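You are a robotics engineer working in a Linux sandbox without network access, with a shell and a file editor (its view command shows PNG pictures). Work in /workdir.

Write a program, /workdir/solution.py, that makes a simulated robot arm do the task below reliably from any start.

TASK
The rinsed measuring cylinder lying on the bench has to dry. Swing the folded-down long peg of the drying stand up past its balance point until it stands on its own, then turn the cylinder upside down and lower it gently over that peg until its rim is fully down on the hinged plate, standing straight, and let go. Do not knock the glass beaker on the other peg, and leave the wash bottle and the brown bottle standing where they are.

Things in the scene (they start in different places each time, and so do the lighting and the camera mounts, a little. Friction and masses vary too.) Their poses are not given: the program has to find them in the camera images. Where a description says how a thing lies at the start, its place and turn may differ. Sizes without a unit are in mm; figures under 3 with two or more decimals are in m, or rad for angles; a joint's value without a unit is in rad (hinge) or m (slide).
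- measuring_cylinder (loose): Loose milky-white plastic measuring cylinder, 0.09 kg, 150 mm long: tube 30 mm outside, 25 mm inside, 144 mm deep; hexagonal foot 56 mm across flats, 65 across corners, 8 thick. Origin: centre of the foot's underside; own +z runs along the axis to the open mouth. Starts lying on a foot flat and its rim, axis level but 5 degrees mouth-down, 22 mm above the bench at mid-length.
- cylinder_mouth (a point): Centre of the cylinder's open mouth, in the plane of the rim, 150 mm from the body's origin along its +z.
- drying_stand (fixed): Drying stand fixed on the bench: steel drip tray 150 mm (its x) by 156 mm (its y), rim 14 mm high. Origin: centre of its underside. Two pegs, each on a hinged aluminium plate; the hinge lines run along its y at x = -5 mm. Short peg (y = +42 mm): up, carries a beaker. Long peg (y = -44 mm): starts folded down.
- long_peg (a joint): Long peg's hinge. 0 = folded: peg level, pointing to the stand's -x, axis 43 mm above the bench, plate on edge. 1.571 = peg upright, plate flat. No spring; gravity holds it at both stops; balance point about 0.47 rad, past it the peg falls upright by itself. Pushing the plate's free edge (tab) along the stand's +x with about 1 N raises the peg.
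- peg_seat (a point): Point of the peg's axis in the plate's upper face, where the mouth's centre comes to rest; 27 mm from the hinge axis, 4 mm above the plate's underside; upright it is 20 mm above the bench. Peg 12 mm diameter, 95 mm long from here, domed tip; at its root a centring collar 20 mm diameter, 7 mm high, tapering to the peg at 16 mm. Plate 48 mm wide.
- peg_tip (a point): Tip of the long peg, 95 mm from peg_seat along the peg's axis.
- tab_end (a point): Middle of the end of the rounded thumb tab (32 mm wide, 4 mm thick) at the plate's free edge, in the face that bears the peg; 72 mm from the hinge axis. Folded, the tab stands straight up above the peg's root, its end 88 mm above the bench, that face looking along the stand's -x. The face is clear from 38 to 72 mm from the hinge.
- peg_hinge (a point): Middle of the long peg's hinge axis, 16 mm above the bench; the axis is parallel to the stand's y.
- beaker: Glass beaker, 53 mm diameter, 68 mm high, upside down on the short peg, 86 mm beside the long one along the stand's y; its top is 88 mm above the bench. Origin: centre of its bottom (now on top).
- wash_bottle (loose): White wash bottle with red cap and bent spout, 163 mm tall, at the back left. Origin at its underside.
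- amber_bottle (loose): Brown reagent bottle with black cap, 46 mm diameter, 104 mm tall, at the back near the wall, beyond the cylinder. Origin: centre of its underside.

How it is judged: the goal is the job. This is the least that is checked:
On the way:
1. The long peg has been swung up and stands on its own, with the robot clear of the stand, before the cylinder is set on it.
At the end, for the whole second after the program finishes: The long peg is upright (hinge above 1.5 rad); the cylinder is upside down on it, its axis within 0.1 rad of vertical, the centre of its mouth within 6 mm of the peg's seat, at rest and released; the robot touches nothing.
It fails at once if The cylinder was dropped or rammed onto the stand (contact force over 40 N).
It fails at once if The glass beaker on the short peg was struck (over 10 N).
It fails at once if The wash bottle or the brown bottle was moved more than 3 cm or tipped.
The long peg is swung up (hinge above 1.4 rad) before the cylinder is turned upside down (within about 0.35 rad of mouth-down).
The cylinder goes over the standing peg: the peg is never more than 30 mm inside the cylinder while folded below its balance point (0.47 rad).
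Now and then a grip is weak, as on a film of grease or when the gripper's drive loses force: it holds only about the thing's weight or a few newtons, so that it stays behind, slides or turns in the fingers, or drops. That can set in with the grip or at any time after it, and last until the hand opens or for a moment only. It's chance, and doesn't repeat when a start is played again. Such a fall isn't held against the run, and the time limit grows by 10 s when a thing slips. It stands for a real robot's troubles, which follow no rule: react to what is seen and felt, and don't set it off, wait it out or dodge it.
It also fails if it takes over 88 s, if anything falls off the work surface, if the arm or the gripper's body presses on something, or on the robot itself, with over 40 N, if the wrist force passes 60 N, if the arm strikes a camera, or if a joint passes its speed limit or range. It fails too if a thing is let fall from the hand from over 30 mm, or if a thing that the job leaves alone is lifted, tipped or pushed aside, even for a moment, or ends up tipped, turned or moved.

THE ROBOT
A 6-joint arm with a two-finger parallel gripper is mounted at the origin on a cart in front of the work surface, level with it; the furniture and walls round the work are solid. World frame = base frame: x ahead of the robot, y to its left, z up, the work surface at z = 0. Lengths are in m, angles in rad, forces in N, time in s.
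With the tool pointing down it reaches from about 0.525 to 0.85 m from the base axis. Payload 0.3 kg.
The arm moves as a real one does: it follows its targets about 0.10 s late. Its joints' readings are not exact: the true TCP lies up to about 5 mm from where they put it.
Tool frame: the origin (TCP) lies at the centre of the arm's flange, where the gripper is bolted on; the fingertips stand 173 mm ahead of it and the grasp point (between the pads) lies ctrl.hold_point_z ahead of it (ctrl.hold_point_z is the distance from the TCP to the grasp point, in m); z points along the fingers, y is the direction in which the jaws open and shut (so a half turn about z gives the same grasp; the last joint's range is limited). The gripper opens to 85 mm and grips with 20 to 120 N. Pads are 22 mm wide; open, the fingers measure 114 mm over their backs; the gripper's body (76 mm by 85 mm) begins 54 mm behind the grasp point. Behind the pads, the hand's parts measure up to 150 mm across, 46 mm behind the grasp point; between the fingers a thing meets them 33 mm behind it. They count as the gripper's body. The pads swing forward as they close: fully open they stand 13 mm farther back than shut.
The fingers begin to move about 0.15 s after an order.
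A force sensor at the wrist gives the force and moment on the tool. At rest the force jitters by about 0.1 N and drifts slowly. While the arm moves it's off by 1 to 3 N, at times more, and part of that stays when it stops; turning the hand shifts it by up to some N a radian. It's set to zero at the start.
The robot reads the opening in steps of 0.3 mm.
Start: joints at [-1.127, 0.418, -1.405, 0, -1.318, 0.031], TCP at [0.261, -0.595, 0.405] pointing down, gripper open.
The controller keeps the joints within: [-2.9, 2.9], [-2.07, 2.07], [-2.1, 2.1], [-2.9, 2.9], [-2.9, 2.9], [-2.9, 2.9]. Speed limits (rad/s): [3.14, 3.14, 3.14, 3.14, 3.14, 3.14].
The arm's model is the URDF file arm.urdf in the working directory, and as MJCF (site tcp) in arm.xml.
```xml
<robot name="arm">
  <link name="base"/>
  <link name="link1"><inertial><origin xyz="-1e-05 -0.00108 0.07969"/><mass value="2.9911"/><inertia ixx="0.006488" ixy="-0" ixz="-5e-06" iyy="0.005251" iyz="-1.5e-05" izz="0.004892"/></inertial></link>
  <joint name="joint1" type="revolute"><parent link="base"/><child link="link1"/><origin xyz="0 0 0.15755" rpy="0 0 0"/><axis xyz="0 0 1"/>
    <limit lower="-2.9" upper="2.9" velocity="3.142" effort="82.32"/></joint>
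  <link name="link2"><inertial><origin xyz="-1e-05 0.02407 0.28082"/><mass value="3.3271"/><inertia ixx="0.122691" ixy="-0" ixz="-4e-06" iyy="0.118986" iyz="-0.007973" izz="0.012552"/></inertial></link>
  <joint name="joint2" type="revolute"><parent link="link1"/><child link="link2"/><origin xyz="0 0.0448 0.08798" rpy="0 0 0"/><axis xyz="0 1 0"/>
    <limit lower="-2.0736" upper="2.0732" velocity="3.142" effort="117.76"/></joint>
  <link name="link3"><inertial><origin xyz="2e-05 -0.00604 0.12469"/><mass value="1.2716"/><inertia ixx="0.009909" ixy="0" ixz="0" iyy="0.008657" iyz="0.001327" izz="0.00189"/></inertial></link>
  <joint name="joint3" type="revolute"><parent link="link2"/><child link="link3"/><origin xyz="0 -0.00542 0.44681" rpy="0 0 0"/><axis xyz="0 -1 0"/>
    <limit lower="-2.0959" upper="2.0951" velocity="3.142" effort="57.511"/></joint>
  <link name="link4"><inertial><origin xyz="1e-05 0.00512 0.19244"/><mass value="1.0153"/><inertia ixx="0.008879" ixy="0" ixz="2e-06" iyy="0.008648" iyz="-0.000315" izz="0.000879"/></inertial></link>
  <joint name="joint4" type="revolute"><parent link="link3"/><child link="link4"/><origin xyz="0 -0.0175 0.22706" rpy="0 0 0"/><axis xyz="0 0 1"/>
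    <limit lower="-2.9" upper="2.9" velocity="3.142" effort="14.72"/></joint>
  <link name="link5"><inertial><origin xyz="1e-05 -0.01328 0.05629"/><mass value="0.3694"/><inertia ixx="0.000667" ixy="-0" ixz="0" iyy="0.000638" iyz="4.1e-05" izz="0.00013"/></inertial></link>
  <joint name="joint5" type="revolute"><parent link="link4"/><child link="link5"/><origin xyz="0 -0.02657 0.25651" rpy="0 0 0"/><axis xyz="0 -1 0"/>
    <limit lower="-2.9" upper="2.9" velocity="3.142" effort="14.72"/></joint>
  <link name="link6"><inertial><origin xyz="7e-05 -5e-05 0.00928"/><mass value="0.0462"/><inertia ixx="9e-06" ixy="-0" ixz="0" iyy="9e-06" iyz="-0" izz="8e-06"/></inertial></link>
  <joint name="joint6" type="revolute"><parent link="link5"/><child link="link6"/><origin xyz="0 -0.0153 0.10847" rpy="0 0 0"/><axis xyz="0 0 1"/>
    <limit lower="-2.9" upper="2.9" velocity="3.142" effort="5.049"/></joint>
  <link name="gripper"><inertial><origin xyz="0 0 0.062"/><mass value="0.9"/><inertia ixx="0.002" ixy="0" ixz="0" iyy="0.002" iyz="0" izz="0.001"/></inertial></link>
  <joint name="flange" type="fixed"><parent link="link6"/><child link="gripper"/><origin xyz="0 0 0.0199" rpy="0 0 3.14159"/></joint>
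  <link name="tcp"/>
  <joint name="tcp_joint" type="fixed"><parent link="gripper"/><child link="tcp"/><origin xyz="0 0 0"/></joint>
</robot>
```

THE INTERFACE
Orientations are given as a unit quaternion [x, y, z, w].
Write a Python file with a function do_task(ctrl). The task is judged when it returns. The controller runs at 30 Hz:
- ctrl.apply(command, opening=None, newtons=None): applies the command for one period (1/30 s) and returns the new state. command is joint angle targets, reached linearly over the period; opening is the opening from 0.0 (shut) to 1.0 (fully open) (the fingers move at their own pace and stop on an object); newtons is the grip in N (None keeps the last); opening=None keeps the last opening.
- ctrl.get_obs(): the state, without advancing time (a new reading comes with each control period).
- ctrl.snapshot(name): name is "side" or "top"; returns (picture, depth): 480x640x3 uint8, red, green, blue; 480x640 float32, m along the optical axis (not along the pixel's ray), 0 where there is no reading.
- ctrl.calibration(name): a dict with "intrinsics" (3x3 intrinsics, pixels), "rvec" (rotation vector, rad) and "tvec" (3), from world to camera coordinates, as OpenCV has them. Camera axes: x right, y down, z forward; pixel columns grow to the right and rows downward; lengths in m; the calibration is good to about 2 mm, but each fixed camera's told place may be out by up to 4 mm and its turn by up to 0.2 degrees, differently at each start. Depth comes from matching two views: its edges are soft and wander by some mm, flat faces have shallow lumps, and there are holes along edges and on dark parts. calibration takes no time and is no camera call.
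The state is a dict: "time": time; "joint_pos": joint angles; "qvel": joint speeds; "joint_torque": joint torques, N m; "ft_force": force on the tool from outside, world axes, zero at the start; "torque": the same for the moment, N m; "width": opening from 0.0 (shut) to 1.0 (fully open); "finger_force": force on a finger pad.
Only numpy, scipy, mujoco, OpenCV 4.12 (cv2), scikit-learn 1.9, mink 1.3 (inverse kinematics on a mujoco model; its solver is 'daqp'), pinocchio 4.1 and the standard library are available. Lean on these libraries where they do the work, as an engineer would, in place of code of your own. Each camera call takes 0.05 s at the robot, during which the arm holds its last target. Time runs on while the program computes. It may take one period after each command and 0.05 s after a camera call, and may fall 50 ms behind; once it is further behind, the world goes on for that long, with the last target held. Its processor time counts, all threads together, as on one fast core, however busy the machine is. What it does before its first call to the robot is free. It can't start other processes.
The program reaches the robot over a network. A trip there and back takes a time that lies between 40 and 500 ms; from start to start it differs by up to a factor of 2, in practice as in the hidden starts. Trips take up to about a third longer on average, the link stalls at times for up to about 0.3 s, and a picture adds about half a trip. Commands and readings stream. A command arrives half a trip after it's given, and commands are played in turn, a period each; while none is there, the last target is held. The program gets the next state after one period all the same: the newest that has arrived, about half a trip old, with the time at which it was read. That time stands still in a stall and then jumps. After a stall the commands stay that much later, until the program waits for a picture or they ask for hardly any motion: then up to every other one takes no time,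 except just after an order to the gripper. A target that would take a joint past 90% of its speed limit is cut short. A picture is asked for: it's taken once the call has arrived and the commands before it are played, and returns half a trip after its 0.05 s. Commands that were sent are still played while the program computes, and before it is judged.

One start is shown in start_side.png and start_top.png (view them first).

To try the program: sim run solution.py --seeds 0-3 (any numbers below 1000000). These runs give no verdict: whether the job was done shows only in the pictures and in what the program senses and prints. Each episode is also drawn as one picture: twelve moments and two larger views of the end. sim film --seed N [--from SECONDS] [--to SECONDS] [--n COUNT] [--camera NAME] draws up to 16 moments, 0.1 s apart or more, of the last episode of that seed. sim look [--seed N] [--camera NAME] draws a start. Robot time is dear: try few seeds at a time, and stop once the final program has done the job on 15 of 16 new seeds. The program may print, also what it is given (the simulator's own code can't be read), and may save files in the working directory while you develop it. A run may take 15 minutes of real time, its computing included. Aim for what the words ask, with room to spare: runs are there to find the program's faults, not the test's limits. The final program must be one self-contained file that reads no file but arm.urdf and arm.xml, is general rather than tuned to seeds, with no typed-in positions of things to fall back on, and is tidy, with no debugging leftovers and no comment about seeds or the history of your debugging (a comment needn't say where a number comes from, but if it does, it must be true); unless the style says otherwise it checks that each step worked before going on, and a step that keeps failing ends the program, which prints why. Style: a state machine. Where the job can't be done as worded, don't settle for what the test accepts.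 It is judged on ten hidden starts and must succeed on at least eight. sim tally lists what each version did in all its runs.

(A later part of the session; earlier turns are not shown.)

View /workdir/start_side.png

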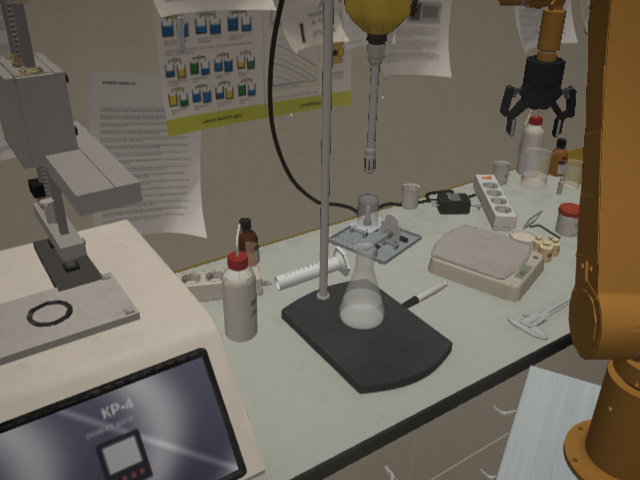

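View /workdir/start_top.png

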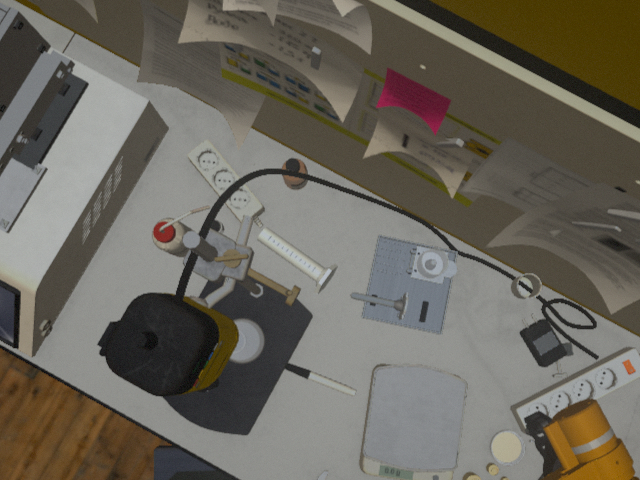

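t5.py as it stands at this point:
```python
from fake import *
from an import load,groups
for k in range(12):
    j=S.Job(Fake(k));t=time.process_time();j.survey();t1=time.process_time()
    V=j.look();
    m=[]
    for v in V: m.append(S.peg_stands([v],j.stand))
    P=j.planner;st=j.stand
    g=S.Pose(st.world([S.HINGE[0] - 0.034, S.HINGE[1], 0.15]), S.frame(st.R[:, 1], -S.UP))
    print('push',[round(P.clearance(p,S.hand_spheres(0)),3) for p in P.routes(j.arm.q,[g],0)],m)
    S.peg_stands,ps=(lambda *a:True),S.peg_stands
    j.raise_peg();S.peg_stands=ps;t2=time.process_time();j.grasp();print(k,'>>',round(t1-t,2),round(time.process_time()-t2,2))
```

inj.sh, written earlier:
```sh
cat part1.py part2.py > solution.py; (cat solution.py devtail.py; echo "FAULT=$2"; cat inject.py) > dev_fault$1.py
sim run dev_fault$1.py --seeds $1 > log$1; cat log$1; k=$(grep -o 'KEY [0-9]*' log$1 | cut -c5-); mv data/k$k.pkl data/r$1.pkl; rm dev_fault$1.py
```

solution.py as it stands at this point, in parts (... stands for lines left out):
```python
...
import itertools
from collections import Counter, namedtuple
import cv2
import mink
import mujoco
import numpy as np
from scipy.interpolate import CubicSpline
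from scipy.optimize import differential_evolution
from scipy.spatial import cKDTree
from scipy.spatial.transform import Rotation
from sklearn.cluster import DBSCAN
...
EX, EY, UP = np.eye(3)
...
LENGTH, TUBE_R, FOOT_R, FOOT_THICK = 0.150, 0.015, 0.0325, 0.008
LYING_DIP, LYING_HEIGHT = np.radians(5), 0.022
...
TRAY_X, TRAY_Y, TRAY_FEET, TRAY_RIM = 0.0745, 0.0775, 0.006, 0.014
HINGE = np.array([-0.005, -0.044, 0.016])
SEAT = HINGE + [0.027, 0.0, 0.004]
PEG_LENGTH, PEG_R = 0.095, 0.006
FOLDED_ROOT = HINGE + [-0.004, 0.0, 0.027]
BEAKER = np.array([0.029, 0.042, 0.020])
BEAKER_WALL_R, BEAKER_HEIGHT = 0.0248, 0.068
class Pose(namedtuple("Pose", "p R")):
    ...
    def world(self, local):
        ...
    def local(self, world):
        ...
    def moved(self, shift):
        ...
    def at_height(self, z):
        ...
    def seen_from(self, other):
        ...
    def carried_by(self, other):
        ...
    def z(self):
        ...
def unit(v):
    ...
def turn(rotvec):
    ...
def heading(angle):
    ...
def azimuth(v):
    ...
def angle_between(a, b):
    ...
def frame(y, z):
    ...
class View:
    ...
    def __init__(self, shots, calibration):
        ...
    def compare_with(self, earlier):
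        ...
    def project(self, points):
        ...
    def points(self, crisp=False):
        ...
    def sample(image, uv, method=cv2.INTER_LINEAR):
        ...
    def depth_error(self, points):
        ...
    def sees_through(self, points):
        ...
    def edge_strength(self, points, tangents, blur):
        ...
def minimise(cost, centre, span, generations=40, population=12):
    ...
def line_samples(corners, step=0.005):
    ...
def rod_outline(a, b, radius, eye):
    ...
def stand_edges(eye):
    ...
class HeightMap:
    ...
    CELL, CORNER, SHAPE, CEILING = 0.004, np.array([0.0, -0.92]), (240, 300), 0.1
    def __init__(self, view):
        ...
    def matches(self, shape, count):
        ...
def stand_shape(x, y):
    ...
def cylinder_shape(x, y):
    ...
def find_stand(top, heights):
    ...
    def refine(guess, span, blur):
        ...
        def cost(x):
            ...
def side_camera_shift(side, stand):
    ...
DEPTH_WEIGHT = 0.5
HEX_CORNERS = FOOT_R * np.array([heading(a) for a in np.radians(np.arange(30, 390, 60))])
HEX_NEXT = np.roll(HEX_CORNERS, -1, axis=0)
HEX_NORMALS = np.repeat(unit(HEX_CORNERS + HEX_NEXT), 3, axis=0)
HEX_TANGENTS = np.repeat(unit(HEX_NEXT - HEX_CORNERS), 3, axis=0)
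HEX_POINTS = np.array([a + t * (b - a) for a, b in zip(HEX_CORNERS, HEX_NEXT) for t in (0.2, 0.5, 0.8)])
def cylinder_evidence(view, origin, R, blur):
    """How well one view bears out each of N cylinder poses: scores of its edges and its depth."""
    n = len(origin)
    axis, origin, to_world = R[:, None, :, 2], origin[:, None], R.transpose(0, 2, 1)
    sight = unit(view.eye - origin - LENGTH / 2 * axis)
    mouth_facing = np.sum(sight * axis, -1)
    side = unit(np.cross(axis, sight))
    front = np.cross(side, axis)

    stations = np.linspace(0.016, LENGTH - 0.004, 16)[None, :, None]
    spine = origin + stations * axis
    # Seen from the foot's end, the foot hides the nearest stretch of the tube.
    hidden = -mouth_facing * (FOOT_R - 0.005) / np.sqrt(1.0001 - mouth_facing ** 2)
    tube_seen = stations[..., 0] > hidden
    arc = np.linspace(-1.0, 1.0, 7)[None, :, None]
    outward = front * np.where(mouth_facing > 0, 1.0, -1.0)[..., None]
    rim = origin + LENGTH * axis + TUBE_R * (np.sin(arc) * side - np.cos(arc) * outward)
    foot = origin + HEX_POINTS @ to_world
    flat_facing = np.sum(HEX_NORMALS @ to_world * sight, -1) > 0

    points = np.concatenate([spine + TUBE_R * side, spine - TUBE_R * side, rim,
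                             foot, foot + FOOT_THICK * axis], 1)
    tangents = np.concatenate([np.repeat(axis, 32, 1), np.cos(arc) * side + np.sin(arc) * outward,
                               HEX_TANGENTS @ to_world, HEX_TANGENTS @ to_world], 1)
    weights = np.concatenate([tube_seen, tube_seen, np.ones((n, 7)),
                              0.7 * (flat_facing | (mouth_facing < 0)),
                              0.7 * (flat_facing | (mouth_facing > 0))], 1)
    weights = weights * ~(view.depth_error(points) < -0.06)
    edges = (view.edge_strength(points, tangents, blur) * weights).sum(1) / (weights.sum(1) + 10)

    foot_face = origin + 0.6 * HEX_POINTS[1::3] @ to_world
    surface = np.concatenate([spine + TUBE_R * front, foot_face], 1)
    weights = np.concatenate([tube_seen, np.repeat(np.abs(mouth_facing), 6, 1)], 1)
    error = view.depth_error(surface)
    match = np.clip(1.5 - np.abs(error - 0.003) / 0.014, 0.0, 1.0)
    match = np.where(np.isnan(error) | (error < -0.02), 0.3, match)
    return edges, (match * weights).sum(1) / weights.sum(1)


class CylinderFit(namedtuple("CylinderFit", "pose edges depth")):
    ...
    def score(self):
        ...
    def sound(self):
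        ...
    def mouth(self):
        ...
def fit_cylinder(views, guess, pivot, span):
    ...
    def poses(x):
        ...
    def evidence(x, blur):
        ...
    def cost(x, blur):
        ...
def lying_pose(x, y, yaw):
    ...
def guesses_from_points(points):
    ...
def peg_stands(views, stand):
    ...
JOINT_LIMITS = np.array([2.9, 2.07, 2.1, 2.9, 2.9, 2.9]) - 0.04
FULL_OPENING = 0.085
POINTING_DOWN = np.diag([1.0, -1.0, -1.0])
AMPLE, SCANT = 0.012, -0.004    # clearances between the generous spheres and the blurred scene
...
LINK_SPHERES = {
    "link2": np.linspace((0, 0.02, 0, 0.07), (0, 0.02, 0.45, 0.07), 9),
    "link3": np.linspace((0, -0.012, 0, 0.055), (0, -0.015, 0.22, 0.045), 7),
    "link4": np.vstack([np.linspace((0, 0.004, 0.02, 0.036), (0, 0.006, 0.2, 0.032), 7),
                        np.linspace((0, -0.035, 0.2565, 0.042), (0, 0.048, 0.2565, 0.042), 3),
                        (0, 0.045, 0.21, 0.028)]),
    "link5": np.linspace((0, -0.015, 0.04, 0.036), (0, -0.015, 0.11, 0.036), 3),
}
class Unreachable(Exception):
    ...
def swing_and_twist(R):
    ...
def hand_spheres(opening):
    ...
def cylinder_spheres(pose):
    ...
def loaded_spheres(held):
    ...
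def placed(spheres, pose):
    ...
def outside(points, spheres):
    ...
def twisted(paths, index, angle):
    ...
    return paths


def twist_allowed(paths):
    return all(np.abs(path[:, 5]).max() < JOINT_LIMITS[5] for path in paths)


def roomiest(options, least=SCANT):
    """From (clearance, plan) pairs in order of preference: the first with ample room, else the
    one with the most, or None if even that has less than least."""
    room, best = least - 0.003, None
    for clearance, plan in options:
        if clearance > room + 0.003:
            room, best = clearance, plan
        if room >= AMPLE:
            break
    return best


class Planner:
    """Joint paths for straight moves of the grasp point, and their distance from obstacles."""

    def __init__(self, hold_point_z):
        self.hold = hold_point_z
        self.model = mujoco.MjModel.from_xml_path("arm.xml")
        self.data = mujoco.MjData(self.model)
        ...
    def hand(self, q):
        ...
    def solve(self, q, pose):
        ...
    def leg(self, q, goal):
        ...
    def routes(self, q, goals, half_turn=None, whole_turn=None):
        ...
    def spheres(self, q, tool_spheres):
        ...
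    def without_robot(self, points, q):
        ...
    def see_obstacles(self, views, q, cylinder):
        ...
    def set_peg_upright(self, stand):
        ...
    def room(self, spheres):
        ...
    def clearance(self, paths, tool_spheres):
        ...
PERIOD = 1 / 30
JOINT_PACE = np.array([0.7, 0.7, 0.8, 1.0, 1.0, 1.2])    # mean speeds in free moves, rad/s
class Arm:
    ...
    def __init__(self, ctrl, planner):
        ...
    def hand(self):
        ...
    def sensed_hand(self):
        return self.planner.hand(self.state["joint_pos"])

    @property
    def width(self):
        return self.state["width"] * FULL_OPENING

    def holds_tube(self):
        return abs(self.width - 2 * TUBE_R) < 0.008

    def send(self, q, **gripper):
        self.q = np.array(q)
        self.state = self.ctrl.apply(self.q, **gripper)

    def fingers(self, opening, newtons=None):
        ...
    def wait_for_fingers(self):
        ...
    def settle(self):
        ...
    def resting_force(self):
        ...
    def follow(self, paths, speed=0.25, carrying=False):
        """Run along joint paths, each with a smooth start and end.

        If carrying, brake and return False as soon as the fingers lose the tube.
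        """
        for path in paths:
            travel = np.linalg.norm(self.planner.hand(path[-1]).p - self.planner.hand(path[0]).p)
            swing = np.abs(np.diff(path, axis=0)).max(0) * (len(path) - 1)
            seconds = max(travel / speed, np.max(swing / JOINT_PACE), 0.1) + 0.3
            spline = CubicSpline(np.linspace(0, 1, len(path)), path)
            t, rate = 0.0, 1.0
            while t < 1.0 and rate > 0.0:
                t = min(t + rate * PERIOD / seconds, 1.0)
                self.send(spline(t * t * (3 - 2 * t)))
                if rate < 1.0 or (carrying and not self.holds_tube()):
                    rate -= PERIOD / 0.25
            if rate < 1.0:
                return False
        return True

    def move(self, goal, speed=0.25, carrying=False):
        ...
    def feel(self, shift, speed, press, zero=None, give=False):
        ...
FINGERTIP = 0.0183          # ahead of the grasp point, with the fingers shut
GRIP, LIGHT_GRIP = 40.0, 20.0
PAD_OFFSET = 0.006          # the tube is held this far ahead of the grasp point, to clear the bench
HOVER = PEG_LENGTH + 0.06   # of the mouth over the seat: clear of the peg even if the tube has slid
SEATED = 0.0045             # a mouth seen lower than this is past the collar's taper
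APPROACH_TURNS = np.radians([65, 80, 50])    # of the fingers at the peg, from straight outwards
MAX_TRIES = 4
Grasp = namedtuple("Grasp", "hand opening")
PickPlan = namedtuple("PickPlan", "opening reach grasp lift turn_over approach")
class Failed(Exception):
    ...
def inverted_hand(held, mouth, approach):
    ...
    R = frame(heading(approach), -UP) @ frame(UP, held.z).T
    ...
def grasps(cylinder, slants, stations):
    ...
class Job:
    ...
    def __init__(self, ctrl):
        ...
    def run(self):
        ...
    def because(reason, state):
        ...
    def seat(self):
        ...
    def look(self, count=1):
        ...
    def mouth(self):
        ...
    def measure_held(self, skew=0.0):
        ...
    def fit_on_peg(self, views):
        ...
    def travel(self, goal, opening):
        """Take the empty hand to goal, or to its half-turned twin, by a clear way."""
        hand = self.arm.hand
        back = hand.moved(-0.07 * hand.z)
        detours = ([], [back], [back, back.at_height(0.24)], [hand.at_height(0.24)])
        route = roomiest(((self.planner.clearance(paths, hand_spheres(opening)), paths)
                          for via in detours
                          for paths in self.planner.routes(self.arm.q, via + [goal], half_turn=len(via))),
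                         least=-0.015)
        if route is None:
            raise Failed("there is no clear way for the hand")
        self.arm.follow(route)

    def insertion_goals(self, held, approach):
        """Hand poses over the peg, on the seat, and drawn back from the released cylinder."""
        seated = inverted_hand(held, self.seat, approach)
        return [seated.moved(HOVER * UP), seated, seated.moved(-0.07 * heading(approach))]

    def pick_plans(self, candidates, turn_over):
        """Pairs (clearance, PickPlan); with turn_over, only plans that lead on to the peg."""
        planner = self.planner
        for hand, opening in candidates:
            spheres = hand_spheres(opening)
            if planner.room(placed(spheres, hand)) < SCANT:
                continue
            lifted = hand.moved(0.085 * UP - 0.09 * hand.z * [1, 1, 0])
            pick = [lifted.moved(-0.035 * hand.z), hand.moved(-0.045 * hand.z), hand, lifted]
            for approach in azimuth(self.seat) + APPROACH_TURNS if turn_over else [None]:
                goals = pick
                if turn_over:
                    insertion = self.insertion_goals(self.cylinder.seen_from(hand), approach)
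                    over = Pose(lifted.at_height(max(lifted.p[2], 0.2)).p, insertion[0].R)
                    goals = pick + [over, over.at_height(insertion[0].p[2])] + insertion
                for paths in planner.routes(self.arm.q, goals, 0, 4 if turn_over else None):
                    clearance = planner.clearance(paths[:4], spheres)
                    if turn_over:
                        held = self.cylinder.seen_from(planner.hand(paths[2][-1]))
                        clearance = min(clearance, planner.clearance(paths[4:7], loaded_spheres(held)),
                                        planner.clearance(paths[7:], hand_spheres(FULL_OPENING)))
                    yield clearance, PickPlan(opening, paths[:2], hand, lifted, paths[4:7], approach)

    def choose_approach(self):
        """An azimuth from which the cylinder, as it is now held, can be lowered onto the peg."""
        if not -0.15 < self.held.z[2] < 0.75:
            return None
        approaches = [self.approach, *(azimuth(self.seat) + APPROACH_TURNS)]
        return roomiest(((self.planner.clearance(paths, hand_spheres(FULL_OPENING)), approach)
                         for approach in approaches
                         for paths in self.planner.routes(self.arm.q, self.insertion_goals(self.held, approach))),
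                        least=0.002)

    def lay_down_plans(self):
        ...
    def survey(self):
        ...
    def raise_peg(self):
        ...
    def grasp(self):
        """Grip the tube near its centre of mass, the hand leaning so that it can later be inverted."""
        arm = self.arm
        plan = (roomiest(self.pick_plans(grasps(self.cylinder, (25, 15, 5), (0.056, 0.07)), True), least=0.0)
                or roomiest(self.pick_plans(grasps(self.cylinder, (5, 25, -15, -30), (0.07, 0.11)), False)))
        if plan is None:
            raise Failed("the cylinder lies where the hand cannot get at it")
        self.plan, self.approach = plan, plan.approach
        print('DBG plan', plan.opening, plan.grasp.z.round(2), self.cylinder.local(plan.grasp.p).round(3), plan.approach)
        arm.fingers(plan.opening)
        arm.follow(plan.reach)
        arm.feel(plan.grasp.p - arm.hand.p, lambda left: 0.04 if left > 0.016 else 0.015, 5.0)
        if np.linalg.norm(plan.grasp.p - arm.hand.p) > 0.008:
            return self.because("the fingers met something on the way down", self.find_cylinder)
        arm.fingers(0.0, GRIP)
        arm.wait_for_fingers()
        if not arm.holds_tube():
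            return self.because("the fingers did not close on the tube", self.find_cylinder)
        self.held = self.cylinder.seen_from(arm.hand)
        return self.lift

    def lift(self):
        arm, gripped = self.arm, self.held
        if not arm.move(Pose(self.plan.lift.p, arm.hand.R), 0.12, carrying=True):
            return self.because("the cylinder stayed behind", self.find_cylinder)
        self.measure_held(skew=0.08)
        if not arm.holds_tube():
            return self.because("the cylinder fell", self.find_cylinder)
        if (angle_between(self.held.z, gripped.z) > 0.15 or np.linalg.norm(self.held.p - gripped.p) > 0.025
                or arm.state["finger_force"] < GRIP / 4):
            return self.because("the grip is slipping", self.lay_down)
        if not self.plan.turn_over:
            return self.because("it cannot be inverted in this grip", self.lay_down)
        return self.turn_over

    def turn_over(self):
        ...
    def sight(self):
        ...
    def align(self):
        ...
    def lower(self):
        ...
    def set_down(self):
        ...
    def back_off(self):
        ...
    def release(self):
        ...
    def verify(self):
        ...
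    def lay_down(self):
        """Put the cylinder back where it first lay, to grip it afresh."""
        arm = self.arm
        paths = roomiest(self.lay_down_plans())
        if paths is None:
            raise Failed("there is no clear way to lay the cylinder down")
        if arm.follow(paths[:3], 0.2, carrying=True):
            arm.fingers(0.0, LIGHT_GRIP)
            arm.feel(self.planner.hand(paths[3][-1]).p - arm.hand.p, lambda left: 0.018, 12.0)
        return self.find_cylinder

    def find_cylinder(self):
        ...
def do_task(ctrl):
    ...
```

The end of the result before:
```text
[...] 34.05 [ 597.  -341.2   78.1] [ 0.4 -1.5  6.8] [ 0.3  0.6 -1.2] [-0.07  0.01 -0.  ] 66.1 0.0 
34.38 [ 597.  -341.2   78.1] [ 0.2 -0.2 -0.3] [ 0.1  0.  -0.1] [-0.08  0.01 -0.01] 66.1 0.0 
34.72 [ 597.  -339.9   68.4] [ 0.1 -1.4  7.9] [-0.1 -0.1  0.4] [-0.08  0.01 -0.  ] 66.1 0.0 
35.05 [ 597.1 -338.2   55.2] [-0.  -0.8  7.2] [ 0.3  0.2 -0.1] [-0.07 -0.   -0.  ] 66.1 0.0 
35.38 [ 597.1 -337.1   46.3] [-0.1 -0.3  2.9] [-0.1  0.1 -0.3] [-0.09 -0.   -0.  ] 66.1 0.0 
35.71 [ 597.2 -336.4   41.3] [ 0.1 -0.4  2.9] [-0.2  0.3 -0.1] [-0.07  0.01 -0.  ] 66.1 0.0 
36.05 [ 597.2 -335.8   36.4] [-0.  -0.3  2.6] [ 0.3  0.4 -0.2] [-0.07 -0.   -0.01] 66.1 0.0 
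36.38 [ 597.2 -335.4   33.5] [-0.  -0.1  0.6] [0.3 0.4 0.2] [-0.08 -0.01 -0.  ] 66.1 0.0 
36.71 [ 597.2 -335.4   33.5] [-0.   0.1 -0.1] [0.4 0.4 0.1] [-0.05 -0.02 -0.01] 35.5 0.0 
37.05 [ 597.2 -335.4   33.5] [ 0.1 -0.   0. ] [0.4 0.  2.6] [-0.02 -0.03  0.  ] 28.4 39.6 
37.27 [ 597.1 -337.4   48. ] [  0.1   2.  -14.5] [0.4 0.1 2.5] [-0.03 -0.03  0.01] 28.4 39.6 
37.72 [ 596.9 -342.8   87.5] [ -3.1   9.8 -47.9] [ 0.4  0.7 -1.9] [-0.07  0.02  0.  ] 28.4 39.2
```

```bash
cd /workdir; python - <<'E'
def rep(a,b):
    global s
    assert s.count(a)>=1,a
    s=s.replace(a,b)
s=open('part1.py').read()
rep("""    return edges, (match * weights)""","""    weights = weights * np.where(error < -0.06, 0.3, 1.0)
    return edges, (match * weights)""")
open('part1.py','w').write(s)
s=open('part2.py').read()
rep("""    def holds_tube(self):
        return abs(self.width - 2 * TUBE_R) < 0.008
""","""    def holding(self):
        \"\"\"Whether, with the fingers ordered shut, the cylinder keeps them apart.\"\"\"
        return self.width > TUBE_R
""")
rep("""        if not arm.holds_tube():
            return self.because("the fingers did not close on the tube", self.find_cylinder)""","""        if abs(arm.width - 2 * TUBE_R) > 0.008:
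            return self.because("the fingers did not close on the tube", self.find_cylinder)""")
rep("holds_tube","holding")
a=s.index("    def pick_plans");b=s.index("    def choose_approach")
s=s[:a]+'''    def turn_over_plans(self, q, held):
        """Pairs (clearance, (paths, approach)) that lead from q, just lifted, to over the peg."""
        planner, lifted = self.planner, self.planner.hand(q)
        for approach, height in itertools.product(azimuth(self.seat) + APPROACH_TURNS, (0.16, 0.21)):
            insertion = self.insertion_goals(held, approach)
            over = Pose(lifted.at_height(max(lifted.p[2], height)).p, insertion[0].R)
            for paths in planner.routes(q, [over, over.at_height(insertion[0].p[2])] + insertion, whole_turn=0):
                yield min(planner.clearance(paths[:3], loaded_spheres(held)),
                          planner.clearance(paths[3:], hand_spheres(FULL_OPENING))), (paths[:3], approach)

    def pick_plans(self, candidates, turn_over):
        """Pairs (clearance, PickPlan); with turn_over, only plans that lead on to the peg."""
        planner = self.planner
        for hand, opening in candidates:
            spheres = hand_spheres(opening)
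            if planner.room(placed(spheres, hand)) < SCANT:
                continue
            high, lifted = (hand.moved(rise * (UP - hand.z * [1, 1, 0])) for rise in (0.12, 0.06))
            for paths in planner.routes(self.arm.q, [high, hand.moved(-0.045 * hand.z), hand, lifted], half_turn=0):
                clearance, onward = planner.clearance(paths, spheres), (None, None)
                if clearance < SCANT:
                    continue
                if turn_over:
                    held = self.cylinder.seen_from(planner.hand(paths[2][-1]))
                    room, onward = roomiest(self.turn_over_plans(paths[3][-1], held), enough=min(clearance, AMPLE))
                    clearance = min(clearance, room)
                if onward:
                    yield clearance, PickPlan(opening, paths[:2], hand, lifted, *onward)

'''+s[b:]
a=s.index("def roomiest");b=s.index("class Planner")
s=s[:a]+'''def roomiest(options, least=SCANT, enough=AMPLE):
    """Of (clearance, plan) pairs in order of preference, the first with enough room, else the one
    with clearly the most. The plan is None if none has even the least."""
    best = (-np.inf, None)
    for clearance, plan in options:
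        if clearance >= enough:
            return clearance, plan
        if clearance >= max(least, best[0] + 0.003):
            best = clearance, plan
    return best


'''+s[b:]
rep("        route = roomiest(","        _, route = roomiest(")
rep("""                          for via in detours
                          for paths in self.planner.routes(self.arm.q, via + [goal], half_turn=len(via))),
                         least=-0.015)""","""                             for via in detours
                             for paths in self.planner.routes(self.arm.q, via + [goal], half_turn=len(via))),
                            least=-0.015)""")
rep("least=0.002)","least=0.002)[1]")
rep("paths = roomiest(self.lay_down_plans())","_, paths = roomiest(self.lay_down_plans())")
rep("""        plan = (roomiest(self.pick_plans(grasps(self.cylinder, (25, 15, 5), (0.056, 0.07)), True), least=0.0)
                or roomiest(self.pick_plans(grasps(self.cylinder, (5, 25, -15, -30), (0.07, 0.11)), False)))
""","""        c, plan = roomiest(self.pick_plans(grasps(self.cylinder, (25, 15, 5), (0.056, 0.07)), True), enough=0.008)
        if plan is None:
            c, plan = roomiest(self.pick_plans(grasps(self.cylinder, (5, 25, -15, -30), (0.07, 0.11)), False))
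""")
rep("print('DBG plan', ","print('DBG plan', round(c, 3), plan.turn_over and self.planner.hand(plan.turn_over[0][-1]).p.round(3), ")
rep("aside = np.linalg.norm(offset[:2])","aside = np.linalg.norm((fit.pose.world(LENGTH / 2 * UP) - self.seat)[:2])")
rep("""(f"its mouth is seen {1000 * aside:.1f} mm beside and {1000 * offset[2]:.1f} mm above the seat, "
                f"its axis {tilt:.3f} rad off vertical")""","""(f"it is seen {1000 * aside:.1f} mm off the peg's axis and {tilt:.3f} rad off vertical, "
                f"its rim {1000 * offset[2]:.1f} mm above the plate")""")
open('part2.py','w').write(s)
E
cat part1.py part2.py > solution.py; OMP_NUM_THREADS=1 python t5.py | grep -v -e survey -e push;  bash inj.sh 7 "('lift',9,31,3)"; bash inj.sh 8 "('lift',24,50,10)"
```

```text
DBG plan 0.027 [ 0.602 -0.323  0.16 ] 0.066 [ 0.2   0.28 -0.94] [-0.003 -0.     0.055] 0.3160261537464123
0 >> 2.13 0.06
DBG plan 0.03 [ 0.59  -0.278  0.16 ] 0.066 [ 0.2   0.28 -0.94] [-0.003  0.     0.055] 0.3827447291644527
1 >> 1.98 0.06
DBG plan 0.017 [ 0.562 -0.276  0.16 ] 0.066 [ 0.31  0.14 -0.94] [-0.003  0.     0.055] 0.3997417325161515
2 >> 1.82 0.05
DBG plan 0.013 [ 0.58  -0.277  0.16 ] 0.066 [ 0.22  0.26 -0.94] [-0.003  0.     0.055] 0.3646422906774718
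3 >> 2.11 0.07
DBG plan 0.024 [ 0.573 -0.282  0.16 ] 0.066 [ 0.24  0.25 -0.94] [-0.003 -0.     0.055] 0.4272932482349565
4 >> 1.99 0.05
DBG plan 0.009 [ 0.628 -0.278  0.16 ] 0.066 [ 0.16  0.3  -0.94] [-0.003  0.     0.055] 0.44798664615181316
5 >> 2.01 0.06
DBG plan 0.03 [ 0.598 -0.32   0.16 ] 0.066 [ 0.25  0.24 -0.94] [-0.003  0.     0.055] 0.3682243359354592
6 >> 2.04 0.06
DBG plan 0.024 [ 0.588 -0.288  0.16 ] 0.066 [ 0.16  0.3  -0.94] [-0.003  0.     0.055] 0.4040504704282747
7 >> 2.05 0.06
DBG plan 0.013 [ 0.619 -0.29   0.16 ] 0.066 [ 0.25  0.24 -0.94] [-0.003  0.     0.055] 0.41177677987039296
8 >> 2.05 0.05
DBG plan 0.01 [ 0.606 -0.249  0.16 ] 0.066 [ 0.18  0.29 -0.94] [-0.003 -0.     0.055] 0.4120391707018841
9 >> 1.94 0.03
DBG plan 0.024 [ 0.592 -0.291  0.16 ] 0.066 [ 0.19  0.28 -0.94] [-0.003 -0.     0.055] 0.42703642277712084
10 >> 1.33 0.04
DBG plan 0.002 [ 0.563 -0.26   0.16 ] 0.054 [ 0.26  0.23 -0.94] [-0.003  0.     0.055] 0.39503651197558187
11 >> 1.76 0.69
seed 7: ran (58.28 s, 5.56 s of it while the program computed)
  peaks (forces smoothed over 0.04 s; joint_speed as a share of its limit): {'wrist_N': 6.12, 'joint_speed': 0.51}
  printed:
      0.0 s  survey
    DBG survey [ 0.524 -0.426  0.   ] 0.63 [-1.4 -2.6  3.2] 0.58 [ 0.572 -0.318  0.029] [ 0.47  0.88 -0.09] [0.45 0.9 ]
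      0.0 s  raise_peg
     10.0 s  grasp
    DBG plan 0.024 [ 0.588 -0.288  0.16 ] 0.066 [ 0.16  0.3  -0.94] [-0.003  0.     0.055] 0.40395882184854637
     15.7 s  lift
    INJECT
             the cylinder stayed behind
     16.5 s  find_cylinder
    DBG find 1518 [(array([ 0.634, -0.186,  0.018]), array([-0.4 , -0.91,  0.08]), array([0.39, 0.9 ])), (array([ 0.573, -0.327,  0.03 ]), array([ 0.4 ,  0.91, -0.09]), array([0.51, 0.9 ]))]
    DBG peg [0.28 0.34] mouth [ -6.2  -9.6 -19.1] [-0.112  0.012 -0.994]
     20.7 s  grasp
    DBG plan 0.027 [ 0.587 -0.295  0.16 ] 0.066 [ 0.14  0.31 -0.94] [-0.003 -0.     0.055] 0.40395882184854637
     28.3 s  lift
    DBG held [ 51.3  10.8 -21.9] [-0.904 -0.055  0.423] [0.36 0.77] mouth [-260.1   29.2   58.4] [-0.996 -0.02  -0.087] 27.5 42.8
     29.4 s  turn_over
     35.7 s  sight
    DBG held [ 55.5  -5.  -16. ] [-0.908  0.007  0.418] [0.48 0.93] mouth [-34.4 -26.2 168.2] [-0.3   -0.307 -0.903] 27.5 42.9
     36.7 s  align
    DBG held [ 55.6  -2.1 -16.6] [-0.906 -0.024  0.422] [0.46 0.92] mouth [  2.    2.7 107.8] [ 0.     0.001 -1.   ] 27.5 42.8
     40.2 s  lower
     45.9 s  set_down
    DBG held [ 54.3  -0.8 -15.9] [-0.906 -0.024  0.423] [0.47 0.96] mouth [ 0.1  0.4 22.8] [-0.002  0.001 -1.   ] 27.5 42.8
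    DBG held [ 55.6  -0.7 -16.2] [-0.907 -0.024  0.422] [0.49 0.98] mouth [-3.  -2.4  0.6] [-0.002  0.002 -1.   ] 27.5 43.0
     52.7 s  release
     55.9 s  verify
    DBG peg [0.53 0.95] mouth [0.8 0.9 1.4] [-0.013  0.004 -1.   ]
    Done: the cylinder stands on the peg; it is seen 1.9 mm off the peg's axis and 0.014 rad off vertical, its rim 1.4 mm above the plate.
    KEY 2900281
seed 7 drawn, picture: /workdir/pics/film_25_7.png
1 run
seed 8: ran (58.45 s, 7.05 s of it while the program computed)
  peaks (forces smoothed over 0.04 s; joint_speed as a share of its limit): {'wrist_N': 5.71, 'joint_speed': 0.44}
  printed:
      0.0 s  survey
    DBG survey [ 0.528 -0.423  0.   ] 0.6 [-0.2 -0.3  0.3] 0.57 [ 0.595 -0.313  0.029] [ 0.72  0.69 -0.09] [0.42 0.93]
      0.0 s  raise_peg
      9.5 s  grasp
    DBG plan 0.014 [ 0.619 -0.289  0.16 ] 0.066 [ 0.25  0.24 -0.94] [-0.003  0.     0.055] 0.4117514873734235
     14.8 s  lift
    INJECT
    DBG held [ 38.6  15.7 -57.6] [-0.349  0.003  0.937] [0.27 0.51] mouth [-226.5   62.3   -7.3] [-0.613  0.211 -0.761] 47.1 0.0
             the grip is slipping
     16.0 s  lay_down
     17.1 s  find_cylinder
    DBG find 1603 [(array([ 0.688, -0.187,  0.017]), array([-0.82, -0.56,  0.08]), array([0.42, 0.93])), (array([ 0.551, -0.279,  0.031]), array([ 0.83,  0.56, -0.09]), array([0.52, 0.93]))]
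    DBG peg [0.3  0.34] mouth [ -6.1  -8.3 -21.8] [-0.122  0.011 -0.992]
     21.3 s  grasp
    DBG plan 0.009 [ 0.58 -0.26  0.16] 0.066 [ 0.28  0.19 -0.94] [-0.002 -0.002  0.055] 0.6735508751725728
     29.5 s  lift
    DBG held [-50.7  -0.9 -21.9] [ 0.902 -0.006  0.431] [0.45 0.75] mouth [-273.6   61.5   58.2] [-0.873  0.479 -0.095] 28.9 39.4
     30.5 s  turn_over
     36.0 s  sight
    DBG held [-56.2   2.7 -16.7] [ 0.907 -0.012  0.42 ] [0.5  0.91] mouth [-24.8 -31.6 167.4] [-0.214 -0.368 -0.905] 28.9 39.5
     37.0 s  align
    DBG held [-54.4  -0.3 -16.7] [ 0.917 -0.009  0.398] [0.49 0.94] mouth [  5.7   1.6 106.9] [ 0.029 -0.01  -1.   ] 28.9 39.5
    DBG held [-55.1  -0.2 -16.2] [ 0.911 -0.009  0.412] [0.46 0.94] mouth [ -2.2   1.1 106.7] [-0.012  0.005 -1.   ] 28.9 39.5
     42.2 s  lower
     47.4 s  set_down
    DBG held [-54.   -0.5 -16.3] [ 0.909 -0.009  0.416] [0.5  0.99] mouth [-0.1  0.3 23.4] [-0.018  0.008 -1.   ] 28.9 39.5
    DBG held [-55.7  -0.8 -16.5] [ 0.912 -0.009  0.41 ] [0.53 0.99] mouth [0.6 0.4 1.2] [-0.013  0.007 -1.   ] 28.9 39.6
     53.4 s  release
     56.3 s  verify
    DBG peg [0.49 0.98] mouth [ 3.2  2.4 -0.8] [ 0.014  0.003 -1.   ]
    Done: the cylinder stands on the peg; it is seen 3.1 mm off the peg's axis and 0.015 rad off vertical, its rim -0.8 mm above the plate.
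    KEY 2688386
seed 8 drawn, picture: /workdir/pics/film_26_8.png
1 run
```

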